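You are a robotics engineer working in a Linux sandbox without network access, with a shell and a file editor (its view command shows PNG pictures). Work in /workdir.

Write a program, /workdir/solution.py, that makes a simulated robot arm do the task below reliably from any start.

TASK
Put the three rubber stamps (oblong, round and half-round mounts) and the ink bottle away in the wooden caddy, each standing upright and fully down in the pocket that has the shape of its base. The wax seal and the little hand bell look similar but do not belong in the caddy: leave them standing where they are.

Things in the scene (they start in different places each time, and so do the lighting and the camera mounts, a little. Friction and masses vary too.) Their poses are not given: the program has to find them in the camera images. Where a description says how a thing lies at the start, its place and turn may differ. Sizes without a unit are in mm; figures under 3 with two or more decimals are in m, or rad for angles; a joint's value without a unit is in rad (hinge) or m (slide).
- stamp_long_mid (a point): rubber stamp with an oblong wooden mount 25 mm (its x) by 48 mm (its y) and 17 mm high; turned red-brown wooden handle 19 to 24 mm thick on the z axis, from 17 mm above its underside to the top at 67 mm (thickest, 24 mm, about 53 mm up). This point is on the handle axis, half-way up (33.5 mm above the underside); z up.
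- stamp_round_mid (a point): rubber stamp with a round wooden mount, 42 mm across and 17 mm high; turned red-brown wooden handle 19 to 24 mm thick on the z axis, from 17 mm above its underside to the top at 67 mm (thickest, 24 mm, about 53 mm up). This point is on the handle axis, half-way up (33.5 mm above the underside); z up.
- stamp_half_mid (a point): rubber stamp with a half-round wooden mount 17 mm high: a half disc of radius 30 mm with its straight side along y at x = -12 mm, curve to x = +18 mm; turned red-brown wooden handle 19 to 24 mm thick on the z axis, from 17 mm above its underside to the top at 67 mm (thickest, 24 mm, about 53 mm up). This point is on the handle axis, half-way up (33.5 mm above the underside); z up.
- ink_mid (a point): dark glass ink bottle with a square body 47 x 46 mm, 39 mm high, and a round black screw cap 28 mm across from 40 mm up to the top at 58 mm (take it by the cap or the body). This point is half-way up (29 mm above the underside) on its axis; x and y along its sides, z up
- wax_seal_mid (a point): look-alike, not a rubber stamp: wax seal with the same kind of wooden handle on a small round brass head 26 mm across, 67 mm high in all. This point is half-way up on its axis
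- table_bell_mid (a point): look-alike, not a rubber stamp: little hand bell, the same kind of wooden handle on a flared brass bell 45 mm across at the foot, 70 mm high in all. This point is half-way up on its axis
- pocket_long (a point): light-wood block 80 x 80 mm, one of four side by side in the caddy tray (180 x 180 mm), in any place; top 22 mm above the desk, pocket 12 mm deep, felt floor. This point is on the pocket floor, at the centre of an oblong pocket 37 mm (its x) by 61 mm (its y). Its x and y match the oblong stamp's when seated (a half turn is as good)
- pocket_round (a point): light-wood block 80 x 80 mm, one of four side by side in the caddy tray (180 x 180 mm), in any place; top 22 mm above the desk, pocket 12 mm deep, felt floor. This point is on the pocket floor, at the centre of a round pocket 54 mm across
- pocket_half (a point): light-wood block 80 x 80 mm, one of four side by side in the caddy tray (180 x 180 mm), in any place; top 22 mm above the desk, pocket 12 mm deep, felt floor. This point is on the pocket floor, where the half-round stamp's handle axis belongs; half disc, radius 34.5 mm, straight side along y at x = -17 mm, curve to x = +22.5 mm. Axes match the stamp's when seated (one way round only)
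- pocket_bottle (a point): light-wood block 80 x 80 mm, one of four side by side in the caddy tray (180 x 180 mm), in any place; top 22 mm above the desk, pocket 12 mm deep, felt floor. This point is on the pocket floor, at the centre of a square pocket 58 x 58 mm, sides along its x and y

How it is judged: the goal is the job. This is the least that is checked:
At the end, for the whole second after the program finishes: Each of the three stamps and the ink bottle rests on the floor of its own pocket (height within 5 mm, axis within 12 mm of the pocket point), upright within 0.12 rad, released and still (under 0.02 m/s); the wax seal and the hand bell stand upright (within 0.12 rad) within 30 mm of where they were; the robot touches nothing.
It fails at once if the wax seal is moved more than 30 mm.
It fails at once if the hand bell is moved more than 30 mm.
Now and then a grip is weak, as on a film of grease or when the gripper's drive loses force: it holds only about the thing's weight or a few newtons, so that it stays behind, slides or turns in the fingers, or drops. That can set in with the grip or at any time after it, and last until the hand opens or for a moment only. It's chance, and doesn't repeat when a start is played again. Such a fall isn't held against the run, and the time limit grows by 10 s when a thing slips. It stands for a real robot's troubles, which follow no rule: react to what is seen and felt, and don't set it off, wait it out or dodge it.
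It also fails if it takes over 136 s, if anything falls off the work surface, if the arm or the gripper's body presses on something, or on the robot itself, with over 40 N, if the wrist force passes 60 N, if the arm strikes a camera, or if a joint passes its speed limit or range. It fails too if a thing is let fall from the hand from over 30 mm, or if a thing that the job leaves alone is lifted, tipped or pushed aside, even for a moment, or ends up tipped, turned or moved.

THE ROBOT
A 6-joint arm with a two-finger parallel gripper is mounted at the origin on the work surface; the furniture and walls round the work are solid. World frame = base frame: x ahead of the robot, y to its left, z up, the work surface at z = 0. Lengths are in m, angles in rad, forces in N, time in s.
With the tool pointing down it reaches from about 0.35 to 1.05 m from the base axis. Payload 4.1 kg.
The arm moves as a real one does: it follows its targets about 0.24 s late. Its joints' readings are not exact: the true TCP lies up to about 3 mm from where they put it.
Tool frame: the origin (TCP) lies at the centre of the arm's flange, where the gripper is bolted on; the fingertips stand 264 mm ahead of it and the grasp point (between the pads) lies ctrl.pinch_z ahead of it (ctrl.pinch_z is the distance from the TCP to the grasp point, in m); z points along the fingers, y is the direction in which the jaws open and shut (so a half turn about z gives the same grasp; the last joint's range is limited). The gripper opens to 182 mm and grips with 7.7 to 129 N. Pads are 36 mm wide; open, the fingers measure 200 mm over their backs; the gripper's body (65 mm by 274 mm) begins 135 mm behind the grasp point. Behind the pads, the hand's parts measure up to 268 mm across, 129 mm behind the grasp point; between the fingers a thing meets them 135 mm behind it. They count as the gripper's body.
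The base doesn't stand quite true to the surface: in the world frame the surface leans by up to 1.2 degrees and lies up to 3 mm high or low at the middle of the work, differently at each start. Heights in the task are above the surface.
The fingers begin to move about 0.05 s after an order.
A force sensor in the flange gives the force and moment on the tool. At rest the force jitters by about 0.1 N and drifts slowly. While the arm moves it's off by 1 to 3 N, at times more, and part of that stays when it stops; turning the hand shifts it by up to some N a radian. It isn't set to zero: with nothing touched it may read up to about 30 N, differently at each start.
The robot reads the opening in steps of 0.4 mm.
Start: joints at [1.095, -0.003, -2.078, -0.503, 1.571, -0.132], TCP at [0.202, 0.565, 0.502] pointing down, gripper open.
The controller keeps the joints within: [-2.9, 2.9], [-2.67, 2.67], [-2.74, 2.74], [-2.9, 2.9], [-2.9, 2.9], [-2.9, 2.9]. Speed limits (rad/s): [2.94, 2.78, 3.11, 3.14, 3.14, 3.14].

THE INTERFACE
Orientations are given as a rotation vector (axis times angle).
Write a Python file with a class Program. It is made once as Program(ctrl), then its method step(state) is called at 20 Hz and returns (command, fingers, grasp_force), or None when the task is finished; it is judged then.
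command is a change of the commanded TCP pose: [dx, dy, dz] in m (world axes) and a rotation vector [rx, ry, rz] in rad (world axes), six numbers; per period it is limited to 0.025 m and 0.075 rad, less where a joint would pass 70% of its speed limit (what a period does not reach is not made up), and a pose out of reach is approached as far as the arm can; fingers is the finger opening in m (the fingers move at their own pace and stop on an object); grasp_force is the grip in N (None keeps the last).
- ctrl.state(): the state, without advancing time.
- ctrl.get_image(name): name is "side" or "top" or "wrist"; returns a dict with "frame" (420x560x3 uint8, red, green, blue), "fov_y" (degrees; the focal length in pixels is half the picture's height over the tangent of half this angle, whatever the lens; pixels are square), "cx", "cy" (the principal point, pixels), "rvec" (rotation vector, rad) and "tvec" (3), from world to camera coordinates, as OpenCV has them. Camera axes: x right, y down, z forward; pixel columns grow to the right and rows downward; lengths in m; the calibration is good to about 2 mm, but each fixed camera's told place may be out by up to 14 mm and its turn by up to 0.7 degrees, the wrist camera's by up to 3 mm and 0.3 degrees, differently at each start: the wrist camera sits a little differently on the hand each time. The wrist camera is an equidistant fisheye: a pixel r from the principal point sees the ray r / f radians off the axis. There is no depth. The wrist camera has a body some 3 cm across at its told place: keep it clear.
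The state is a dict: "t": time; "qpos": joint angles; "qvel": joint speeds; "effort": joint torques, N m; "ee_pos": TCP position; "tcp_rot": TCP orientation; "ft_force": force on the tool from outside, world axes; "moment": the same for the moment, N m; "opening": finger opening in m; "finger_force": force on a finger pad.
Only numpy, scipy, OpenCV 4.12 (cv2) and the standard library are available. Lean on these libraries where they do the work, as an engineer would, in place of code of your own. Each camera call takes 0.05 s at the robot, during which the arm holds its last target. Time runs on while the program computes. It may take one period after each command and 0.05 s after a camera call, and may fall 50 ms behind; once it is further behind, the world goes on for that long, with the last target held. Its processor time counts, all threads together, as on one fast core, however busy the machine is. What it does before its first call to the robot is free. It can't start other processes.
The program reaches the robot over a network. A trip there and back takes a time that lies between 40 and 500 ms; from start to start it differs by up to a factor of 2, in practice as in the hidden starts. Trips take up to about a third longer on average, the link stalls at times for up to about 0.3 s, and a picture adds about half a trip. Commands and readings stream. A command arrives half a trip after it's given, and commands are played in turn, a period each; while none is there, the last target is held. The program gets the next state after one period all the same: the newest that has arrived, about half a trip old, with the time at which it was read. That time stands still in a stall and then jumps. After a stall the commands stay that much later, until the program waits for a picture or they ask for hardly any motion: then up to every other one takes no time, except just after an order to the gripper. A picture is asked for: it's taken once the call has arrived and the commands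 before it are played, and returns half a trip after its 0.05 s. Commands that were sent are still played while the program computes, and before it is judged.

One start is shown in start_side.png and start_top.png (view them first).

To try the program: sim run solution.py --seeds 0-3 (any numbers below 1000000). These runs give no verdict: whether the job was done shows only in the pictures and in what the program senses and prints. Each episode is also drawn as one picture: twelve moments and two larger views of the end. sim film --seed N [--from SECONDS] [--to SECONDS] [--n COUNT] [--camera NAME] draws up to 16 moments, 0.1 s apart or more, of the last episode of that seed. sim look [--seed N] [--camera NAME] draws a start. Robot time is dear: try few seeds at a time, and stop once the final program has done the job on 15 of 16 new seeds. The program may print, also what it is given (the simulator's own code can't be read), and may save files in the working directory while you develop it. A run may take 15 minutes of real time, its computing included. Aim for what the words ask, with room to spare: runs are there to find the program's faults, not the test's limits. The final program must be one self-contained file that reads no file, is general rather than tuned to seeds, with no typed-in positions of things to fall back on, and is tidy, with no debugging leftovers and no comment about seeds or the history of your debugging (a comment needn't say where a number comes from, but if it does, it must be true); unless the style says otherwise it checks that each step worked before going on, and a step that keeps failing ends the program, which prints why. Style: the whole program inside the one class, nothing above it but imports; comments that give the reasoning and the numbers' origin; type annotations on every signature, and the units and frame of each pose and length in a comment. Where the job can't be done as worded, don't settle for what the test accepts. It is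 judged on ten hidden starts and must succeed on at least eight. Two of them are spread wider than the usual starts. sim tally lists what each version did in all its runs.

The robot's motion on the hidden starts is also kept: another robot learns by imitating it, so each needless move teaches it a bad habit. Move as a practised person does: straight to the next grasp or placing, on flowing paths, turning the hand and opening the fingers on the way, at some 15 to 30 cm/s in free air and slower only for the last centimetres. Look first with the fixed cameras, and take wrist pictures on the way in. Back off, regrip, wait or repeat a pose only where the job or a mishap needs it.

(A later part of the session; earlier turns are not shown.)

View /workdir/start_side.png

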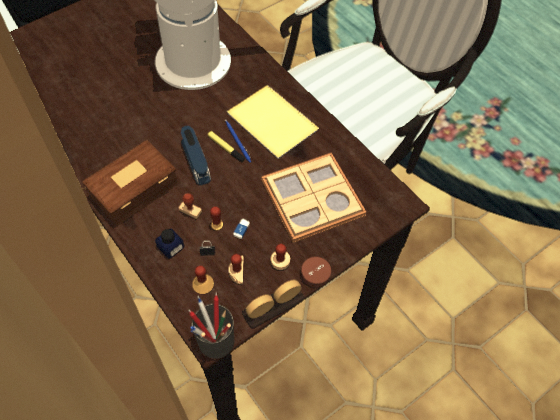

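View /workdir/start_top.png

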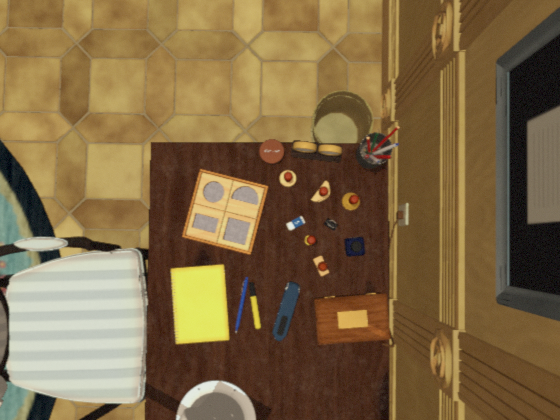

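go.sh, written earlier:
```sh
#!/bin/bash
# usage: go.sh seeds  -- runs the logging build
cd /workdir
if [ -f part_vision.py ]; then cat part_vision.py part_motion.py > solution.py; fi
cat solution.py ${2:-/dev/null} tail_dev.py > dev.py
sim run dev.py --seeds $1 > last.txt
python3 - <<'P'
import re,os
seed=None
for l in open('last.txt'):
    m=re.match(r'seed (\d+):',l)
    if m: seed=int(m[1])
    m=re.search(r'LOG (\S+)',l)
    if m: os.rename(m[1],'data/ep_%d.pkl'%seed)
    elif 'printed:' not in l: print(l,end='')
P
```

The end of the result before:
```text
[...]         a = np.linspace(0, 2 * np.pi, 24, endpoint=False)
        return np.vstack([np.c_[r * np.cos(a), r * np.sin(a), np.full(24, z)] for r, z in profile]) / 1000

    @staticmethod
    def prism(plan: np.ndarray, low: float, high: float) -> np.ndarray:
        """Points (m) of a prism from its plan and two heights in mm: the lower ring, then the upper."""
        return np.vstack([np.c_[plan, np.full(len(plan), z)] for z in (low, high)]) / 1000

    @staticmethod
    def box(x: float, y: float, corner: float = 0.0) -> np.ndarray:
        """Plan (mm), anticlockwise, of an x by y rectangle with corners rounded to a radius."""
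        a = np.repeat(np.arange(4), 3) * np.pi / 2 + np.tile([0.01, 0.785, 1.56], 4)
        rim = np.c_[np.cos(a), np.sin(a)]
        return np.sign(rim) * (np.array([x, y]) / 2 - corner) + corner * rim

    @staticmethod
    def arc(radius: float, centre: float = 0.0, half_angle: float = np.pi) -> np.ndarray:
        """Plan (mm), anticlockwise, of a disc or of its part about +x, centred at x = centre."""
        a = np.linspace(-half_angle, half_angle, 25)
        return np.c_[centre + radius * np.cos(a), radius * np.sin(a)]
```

```bash
cd /workdir && cp solution.py sol_final_a.py && time sim run solution.py --seeds 2000
```

```text
seed 2000: ran (35.61 s, 0.97 s of it while the program computed)
  peaks (forces smoothed over 0.04 s; joint_speed as a share of its limit): {'wrist_N': 32.95, 'joint_speed': 0.4}
  printed:
    14.9 s: the ink bottle does not go down into its pocket.
    30.3 s: the ink bottle is not seen down in its pocket.
    Stopped: the ink bottle has fallen where the hand has no room to take it.
seed 2000 drawn, picture: /workdir/pics/film_89_2000.png
1 run

real	0m30.669s
user	0m0.029s
sys	0m0.004s
```

View /workdir/pics/film_89_2000.png

```bash
cd /workdir && sim film --seed 2000 --from 11.5 --to 17 --n 16 --camera wrist; cat go.sh mkdbg.py tail_dev.py
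```

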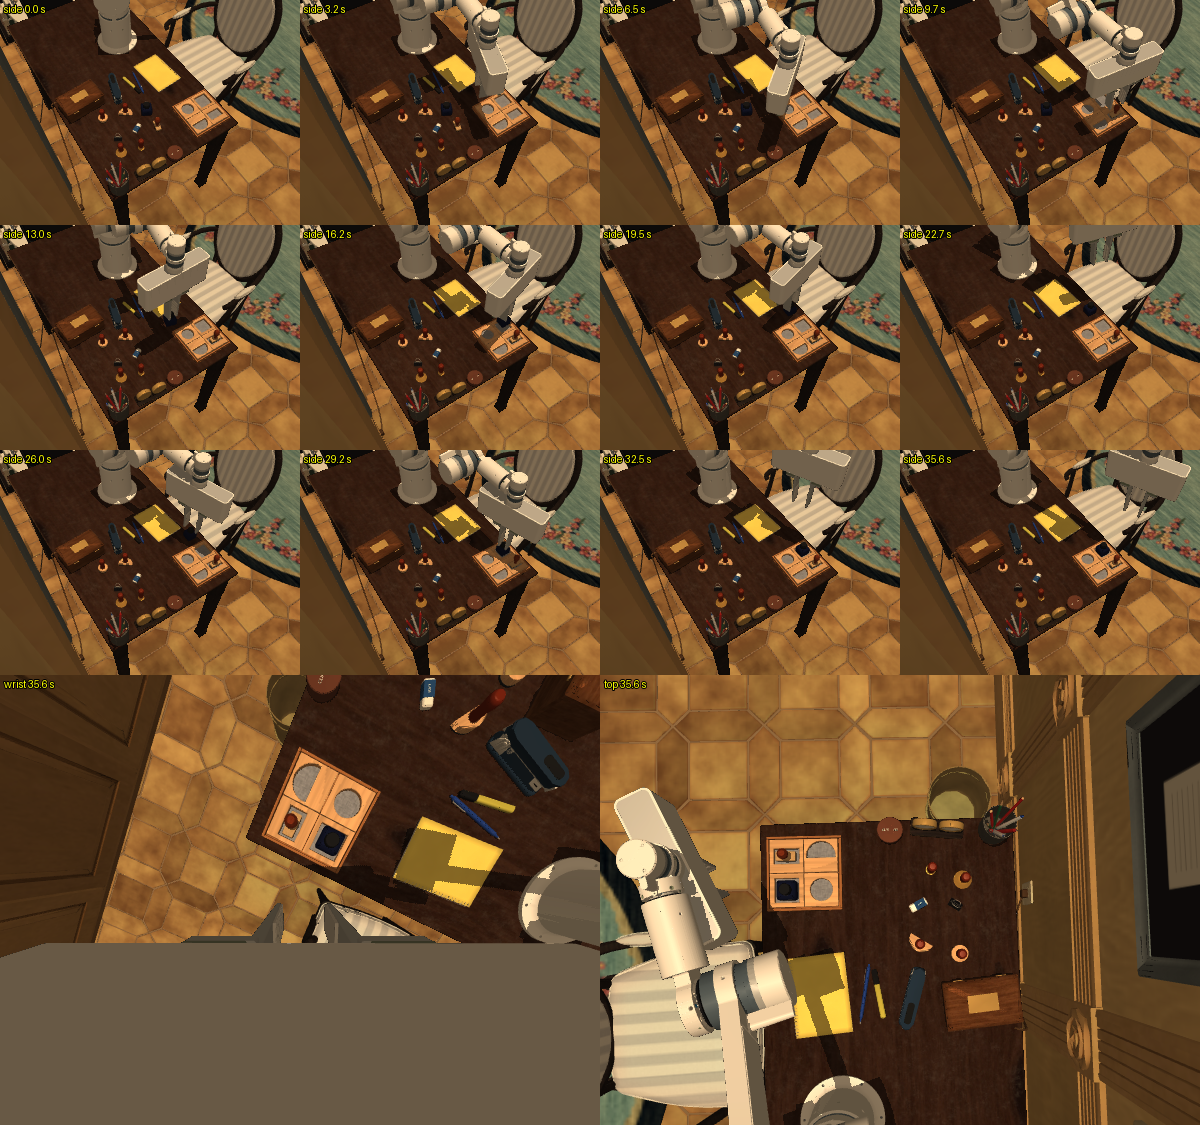

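```text
picture: /workdir/pics/part_5_2000.png
#!/bin/bash
# usage: go.sh seeds  -- runs the logging build
cd /workdir
if [ -f part_vision.py ]; then cat part_vision.py part_motion.py > solution.py; fi
python3 mkdbg.py; cat sol_dbg.py ${2:-/dev/null} tail_dev.py > dev.py
sim run dev.py --seeds $1 > last.txt
python3 - <<'P'
import re,os
seed=None
for l in open('last.txt'):
    m=re.match(r'seed (\d+):',l)
    if m: seed=int(m[1])
    m=re.search(r'LOG (\S+)',l)
    if m: os.rename(m[1],'data/ep_%d.pkl'%seed)
    elif 'printed:' not in l: print(l,end='')
P
s=open('solution.py').read()
def after(a,line):
    global s
    i=s.index(a);j=s.index('\n',i)+1;s=s[:j]+line+'\n'+s[j:]
after("twist = abs(np.arctan2(change[1, 0]","        self.last_hold = (round(change[2, 3] * 1000, 1), round(twist, 2), round(quality, 2))")
after("found.append((quality * score(pose), pose))","            self.last_found = sorted((round(f[0]), round(float(np.arccos(f[1][2, 2])), 2)) for f in found)")
after("shares = [good[owner == i]","        self.quality = np.round(shares, 2).tolist(); self.last_fit = change[size:]")
open('sol_dbg.py','w').write(s)


import pickle as _pk, time as _time, os as _os
_Base = Program
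class _Ctrl:
    def __init__(s, c, p): s.c = c; s.p = p; s.pinch_z = c.pinch_z
    def state(s): return s.c.state()
    def get_image(s, n):
        d = s.c.get_image(n); s.p._pics.append((n, len(s.p._log), d)); return d
class Program(_Base):
    def __init__(self, ctrl):
        self._log = []; self._holds = []; self._pics = []; self._notes = []; self._snap = []
        super().__init__(_Ctrl(ctrl, self))
    def track(self, view, thing, reach=None, whole=True):
        self.quality = None
        ok = super().track(view, thing, reach, whole)
        self._notes.append((len(self._pics) - 1, thing.name if thing else 'fingers', ok, self.quality, self.mean.copy()))
        self._snap.append({n: (t.rest, t.held, t.fallen) for n, t in self.things.items()})
        return ok
    def check_hold(self, view, thing):
        r = super().check_hold(view, thing); self._holds.append(tuple(map(float, self.last_hold))); return r
    def search(self, views, thing):
        self.last_found = None
        r = super().search(views, thing); print('search', self.last_found, None if r is None else np.round(r[:3, 2:].T, 3).tolist()); return r
    def step(self, state):
        t0 = _time.process_time()
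        try: r = super().step(state)
        except Exception:
            import traceback; print(traceback.format_exc()); r = None
        self._log.append((state, self.hand.copy(), self.opening, _time.process_time() - t0))
        hard = np.linalg.norm(state['ft_force'] - self._log[max(len(self._log) - 8, 0)][0]['ft_force']) > 52
        if hard: print('HARD CONTACT'); r = None
        if r is None:
            fn = '/workdir/data/run_%d_%d.pkl' % (_time.time() * 1000, _os.getpid())
            _pk.dump((self._log, self._pics, self._notes, self._snap), open(fn, 'wb')); print('holds', self._holds); print('LOG', fn)
        return r
```

View /workdir/pics/part_5_2000.png

```bash
cd /workdir && sim film --seed 2000 --from 26 --to 31 --n 12 --camera wrist; cat show.py; cat replay.py; cat tr.py
```

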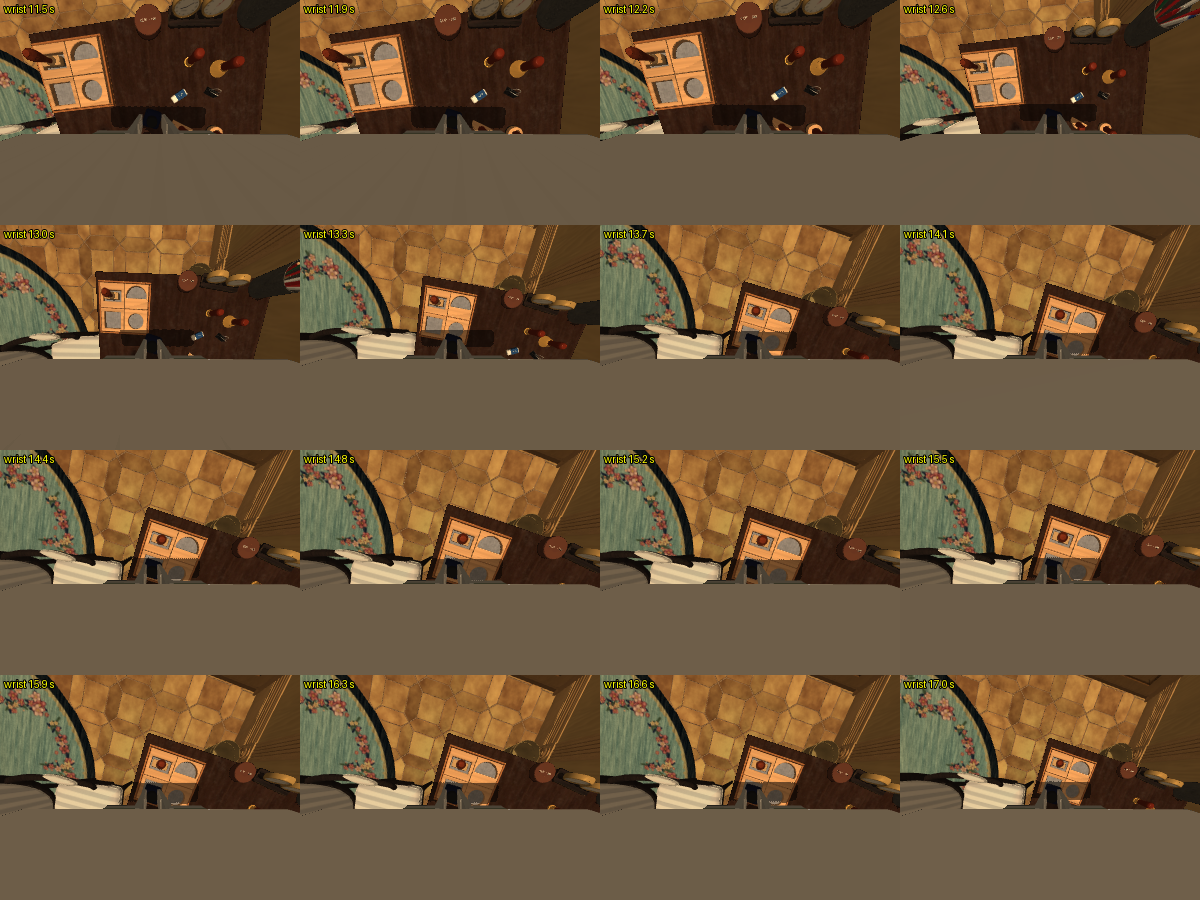

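```text
picture: /workdir/pics/part_6_2000.png
import pickle,sys,numpy as np,cv2
np.set_printoptions(precision=1,suppress=True,linewidth=220)
seed=int(sys.argv[1]);log,pics,notes,*_=pickle.load(open('data/ep_%d.pkl'%seed,'rb'))
for k,name,ok,q,m in notes: print(k,pics[k][0],'%.1f'%log[min(pics[k][1],len(log)-1)][0]['t'],name,ok,q,'wrist',m[:6]*1e3,'desk',m[18:21]*1e3,'caddy',m[-3:]*1e3)
sel=[int(a) for a in sys.argv[2:]] or range(1,len(pics))
a=[]
for i in sel:
    im=pics[i][2]['frame'][:300].copy() if pics[i][0]=='wrist' else pics[i][2]['frame'][100:400].copy();cv2.putText(im,str(i),(5,20),0,.7,(0,255,0),2);a.append(im)
n=3 if len(a)>4 else 2
a+=[0*a[0]]*n
im=np.vstack([np.hstack(a[i:i+n]) for i in range(0,len(a)-n,n)])
cv2.imwrite('o.png',cv2.resize(im,None,fx=3/n,fy=3/n)[...,::-1])
import pickle,glob,sys,numpy as np,cv2
np.set_printoptions(precision=2,suppress=True,linewidth=220)
from sol_dbg import Program
def replay(f,P=Program,hook=None):
    log,pics,notes,snap=pickle.load(open(f,'rb'))
    class C:
        def state(s): return log[0][0]
    p=P(C());p.tips_in_camera=np.linalg.inv(p.make_view('wrist',pics[0][2],.18).pose)@p.felt_frame()
    p.survey(p.make_view('top',pics[1][2],.18));cur=1;out=[]
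    for (k,name,ok,q,m),sn in zip(notes,snap):
        if k<=1: continue
        for n,t in p.things.items():
            if sn[n][0]!=t.rest: p.forget(t.slot,p.seat_spot(t),[.003,.003,.1])
            t.rest,t.held=sn[n][:2]
        if k!=cur: cur=k;v=p.make_view(pics[k][0],pics[k][2],log[pics[k][1]][0]['opening'])
        t=None if name=='fingers' else p.caddy if name=='caddy' else p.things[name]
        p.quality=None;b=p.mean.copy();ci=np.linalg.inv(p.cov);r=p.track(v,t)
        d=p.mean-b
        out.append((k,name,ok,r,p.quality,p.last_fit.copy() if r else None,d@ci@d,p.mean[p.SHOT].copy()))
        if hook: hook(p,v,pics[k][2]['frame'],out[-1])
    return p,out
if __name__=='__main__':
    for f in ['data/ep_%d.pkl'%s for s in (6,7,8,9,10,11,12,13,34,38,39,40,41,42,43,44,1003,2000)]:
        if f.endswith('_0.pkl'): continue
        p,out=replay(f)
        print(f,'wrist',p.mean[:6]*1e3,'desk',p.mean[p.DESK]*1e3)
        for o in out:
            if o[4] and o[1]!='caddy' and (not o[3] or min(o[4])<0.8): print('     ',o[:5])
import pickle,sys,numpy as np
from scipy.spatial.transform import Rotation as R
np.set_printoptions(precision=1,suppress=True,linewidth=220)
log,pics,notes,*_=pickle.load(open('data/ep_%s.pkl'%sys.argv[1],'rb'))
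pi={p[1]:i for i,p in enumerate(pics)}
for i,(s,h,o,c) in enumerate(log):
    if float(sys.argv[2])<=s['t']<=float(sys.argv[3]):
        tip=s['ee_pos']+R.from_rotvec(s['tcp_rot']).apply([0,0,.264])
        print('%.2f'%s['t'],h[:3]*1e3,'%.2f %.2f'%tuple(h[3:]),tip*1e3,s['ft_force'],'%.1f %.1f ff %.1f cpu %.0f'%(o*1e3,s['opening']*1e3,s['finger_force'],c*1e3),'PIC%d'%pi[i] if i in pi else '')
```

```bash
cd /workdir && cp data/ep_2000.pkl data/old_2000.pkl && ./go.sh 2000 && python3 show.py 2000 | cut -c1-200 | head -50
```

View /workdir/pics/part_6_2000.png

```text
seed 2000: ran (27.28 s, 0.34 s of it while the program computed)
  peaks (forces smoothed over 0.04 s; joint_speed as a share of its limit): {'wrist_N': 7.67, 'joint_speed': 0.41}
    16.1 s: the ink bottle is not seen down in its pocket.
    search None None
    search None None
    search [] None
    Stopped: the ink bottle cannot be found again.
    holds [(2.1, 0.0, 1.0), (4.3, 0.01, 0.65)]
seed 2000 drawn, picture: /workdir/pics/film_90_2000.png
1 run
1 top 0.0 caddy True [0.99, 0.96, 1.0, 1.0, 0.97] wrist [0. 0. 0. 0. 0. 0.] desk [-0.3  0.4 -0.8] caddy [589.3  92.7   0.9]
1 top 0.0 oblong stamp True [1.0, 1.0] wrist [0. 0. 0. 0. 0. 0.] desk [-0.3  0.8 -2.6] caddy [589.2  93.5   0.7]
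1 top 0.0 round stamp True [1.0, 1.0] wrist [0. 0. 0. 0. 0. 0.] desk [-0.3  0.9 -4.2] caddy [589.2  94.    0.5]
1 top 0.0 half-round stamp True [1.0, 1.0] wrist [0. 0. 0. 0. 0. 0.] desk [-0.3  0.7 -4.5] caddy [589.2  94.    0.6]
1 top 0.0 wax seal True [1.0] wrist [0. 0. 0. 0. 0. 0.] desk [-0.2  0.1 -5.1] caddy [589.3  94.    0.6]
1 top 0.0 hand bell True [1.0, 1.0] wrist [0. 0. 0. 0. 0. 0.] desk [-0.2 -1.  -4. ] caddy [589.6  93.5   0.7]
1 top 0.0 ink bottle True [1.0, 1.0] wrist [0. 0. 0. 0. 0. 0.] desk [-0.3 -0.6 -2.4] caddy [589.6  93.2   0.8]
2 wrist 3.0 caddy True [0.91, 0.85, 1.0, 0.96, 0.99] wrist [ 0.1 -0.2 -0.2  0.8 -0.8  0.5] desk [ -0.7   2.9 -10.8] caddy [583.8  84.    5.8]
2 wrist 3.0 oblong stamp False None wrist [ 0.1 -0.2 -0.2  0.8 -0.8  0.5] desk [ -0.7   2.9 -10.8] caddy [583.8  84.    5.8]
2 wrist 3.0 round stamp False None wrist [ 0.1 -0.2 -0.2  0.8 -0.8  0.5] desk [ -0.7   2.9 -10.8] caddy [583.8  84.    5.8]
2 wrist 3.0 half-round stamp False None wrist [ 0.1 -0.2 -0.2  0.8 -0.8  0.5] desk [ -0.7   2.9 -10.8] caddy [583.8  84.    5.8]
2 wrist 3.0 ink bottle False None wrist [ 0.1 -0.2 -0.2  0.8 -0.8  0.5] desk [ -0.7   2.9 -10.8] caddy [583.8  84.    5.8]
2 wrist 3.0 wax seal False None wrist [ 0.1 -0.2 -0.2  0.8 -0.8  0.5] desk [ -0.7   2.9 -10.8] caddy [583.8  84.    5.8]
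2 wrist 3.0 hand bell False None wrist [ 0.1 -0.2 -0.2  0.8 -0.8  0.5] desk [ -0.7   2.9 -10.8] caddy [583.8  84.    5.8]
3 wrist 3.7 fingers True [0.97, 1.0] wrist [ 1.1  0.3 -0.2  3.5 -1.3 -0.3] desk [-0.7  3.1 -9.4] caddy [584.8  84.3   6.3]
3 wrist 3.7 caddy True [0.66, 0.9, 1.0, 0.95, 0.87] wrist [ 1.2  0.3 -0.1  3.6 -1.3  0.1] desk [ -0.4   1.9 -14. ] caddy [584.6  84.2   6.1]
3 wrist 3.7 oblong stamp True [0.92, 1.0] wrist [ 1.2  0.3 -0.1  3.6 -1.3  0.1] desk [ -0.3   0.7 -16.8] caddy [584.6  84.1   5.9]
4 wrist 5.0 oblong stamp False None wrist [ 1.2  0.3 -0.1  3.6 -1.3  0.1] desk [ -0.3   0.7 -16.8] caddy [584.6  84.1   5.9]
5 wrist 7.2 caddy True [0.89, 0.89, 1.0, 0.95] wrist [ 1.2  0.2  0.   2.7 -1.5  0.7] desk [ -0.6   1.  -17.8] caddy [584.6  83.5   5. ]
6 wrist 9.2 caddy True [0.9, 0.83, 0.97] wrist [ 1.2  0.1  0.1  2.3 -1.6  0.6] desk [ -0.7   1.7 -19.1] caddy [584.5  83.4   4.9]
6 wrist 9.2 oblong stamp True [1.0, 0.94] wrist [ 1.2  0.   0.1  2.1 -1.6  0.5] desk [ -0.7   2.1 -20.6] caddy [584.5  83.3   5.1]
7 wrist 10.6 caddy True [0.5, 0.29, 0.92, 0.88, 0.79] wrist [ 1.2  0.1  0.1  2.1 -1.7 -0.2] desk [ -0.8   1.8 -19.3] caddy [584.5  83.2   6.2]
7 wrist 10.6 ink bottle True [0.82, 1.0] wrist [ 1.2  0.1  0.1  2.2 -1.5 -0.1] desk [ -0.8   2.6 -18.4] caddy [584.4  83.1   6. ]
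8 wrist 11.6 ink bottle True [0.53, 1.0] wrist [ 1.2  0.1  0.1  2.1 -1.5  0.1] desk [ -0.8   2.8 -18.7] caddy [584.4  83.1   5.8]
9 wrist 13.6 caddy True [0.84, 0.97, 0.93, 0.95, 0.88] wrist [ 1.2  0.1  0.1  2.  -1.6  0.3] desk [ -0.9   3.1 -19.2] caddy [584.6  83.2   4.7]
10 wrist 15.8 caddy True [0.83, 0.93, 0.97, 0.92, 0.82] wrist [ 1.2  0.1  0.1  2.  -1.7  0.3] desk [ -0.9   2.9 -20. ] caddy [584.6  83.2   4.3]
10 wrist 15.8 ink bottle False [0.1, 0.42] wrist [ 1.2  0.1  0.1  2.  -1.7  0.3] desk [ -0.9   2.9 -20. ] caddy [584.6  83.2   4.3]
11 wrist 18.1 caddy True [0.7, 0.64, 1.0, 0.91, 0.7] wrist [ 1.3 -0.   0.1  1.6 -1.8  0.1] desk [ -0.9   2.7 -20.1] caddy [584.9  83.1   5. ]
12 wrist 19.5 caddy True [1.0, 0.76, 1.0, 0.91, 0.93] wrist [ 1.3 -0.1  0.1  1.3 -2.1  0.4] desk [ -0.9   2.8 -19.7] caddy [585.1  83.1   4.7]
13 wrist 20.7 caddy True [1.0, 0.42, 0.92, 0.85, 0.86] wrist [ 1.4 -0.2  0.1  1.  -2.4  0.7] desk [ -0.9   2.  -19.2] caddy [585.5  83.    3.8]
14 wrist 22.5 caddy True [0.51, 0.62, 1.0, 0.93, 0.51] wrist [ 1.4 -0.2  0.1  1.  -2.4  0.6] desk [ -0.9   2.2 -19.3] caddy [585.5  83.    4.9]
15 wrist 23.9 caddy True [0.81, 1.0, 0.96, 0.67] wrist [ 1.5 -0.2  0.2  0.6 -2.5  1. ] desk [ -0.9   2.2 -19.3] caddy [585.2  83.2   6. ]
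16 wrist 25.7 caddy True [0.59, 0.91, 0.91, 0.96, 0.34] wrist [ 1.4 -0.3  0.3 -0.2 -2.2  1. ] desk [ -1.    1.2 -19.7] caddy [584.6  83.1   5.5]
```

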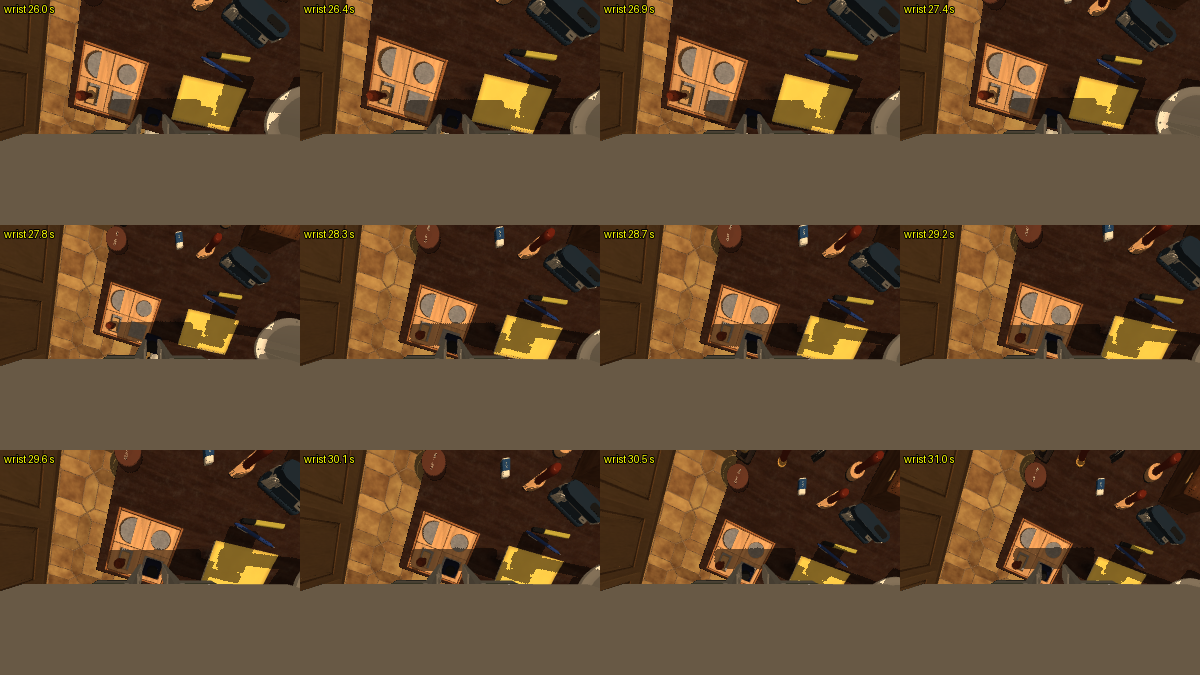

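```bash
cd /workdir && export OMP_NUM_THREADS=1 OPENBLAS_NUM_THREADS=1 && cat > t_b.py <<'E'
import sys,pickle,numpy as np,cv2
from replay import *
f=sys.argv[1]; want=[int(a) for a in sys.argv[2:]]
rows=[]
def hook(p,v,fr,o):
    if o[0] in want and (o[1]=='ink bottle' or (o[1]=='caddy' and o[0] in (9,11,12))):
        t=p.bottle
        pose=p.pose_of(t) if t.held is None else p.hand_in(v)@t.held
        at=np.linalg.inv(p.camera_pose(v))@pose
        c=p.project(v,at[None,:3,3])[0][0].astype(int)
        K=5;im=cv2.resize(np.uint8(255*(fr[:268]/255.)**0.55),None,fx=K,fy=K,interpolation=cv2.INTER_CUBIC)
        im2=im.copy()
        for s in t.solids:
            px=p.project(v,p.outline(v,s,at))[0]
            cv2.polylines(im2,[np.int32((px+.5)*K)],True,(0,255,0),1)
        ms=[cv2.resize(np.repeat(np.uint8(255*v.maps[k])[...,None],3,2),None,fx=K,fy=K,interpolation=cv2.INTER_NEAREST) for k in ('glass','cap')]
        x0,y0=max(c[0]-35,0),min(max(c[1]-35,0),268-70)
        rows.append(np.hstack([m[y0*K:(y0+70)*K,x0*K:(x0+70)*K] for m in [im,im2]+ms]))
        print(o[:5])
replay(f,hook=hook)
cv2.imwrite('o.png',np.vstack(rows)[...,::-1])
E
python3 t_b.py data/ep_2000.pkl 7 8 9 10 12
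```

View /workdir/o.png

```text
(7, 'ink bottle', True, True, [0.82, 1.0])
(8, 'ink bottle', True, True, [0.62, 1.0])
(9, 'caddy', True, True, [0.84, 0.97, 0.93, 0.95, 0.88])
(10, 'ink bottle', False, False, [0.1, 0.42])
(12, 'caddy', True, True, [1.0, 0.75, 1.0, 0.91, 0.94])
```

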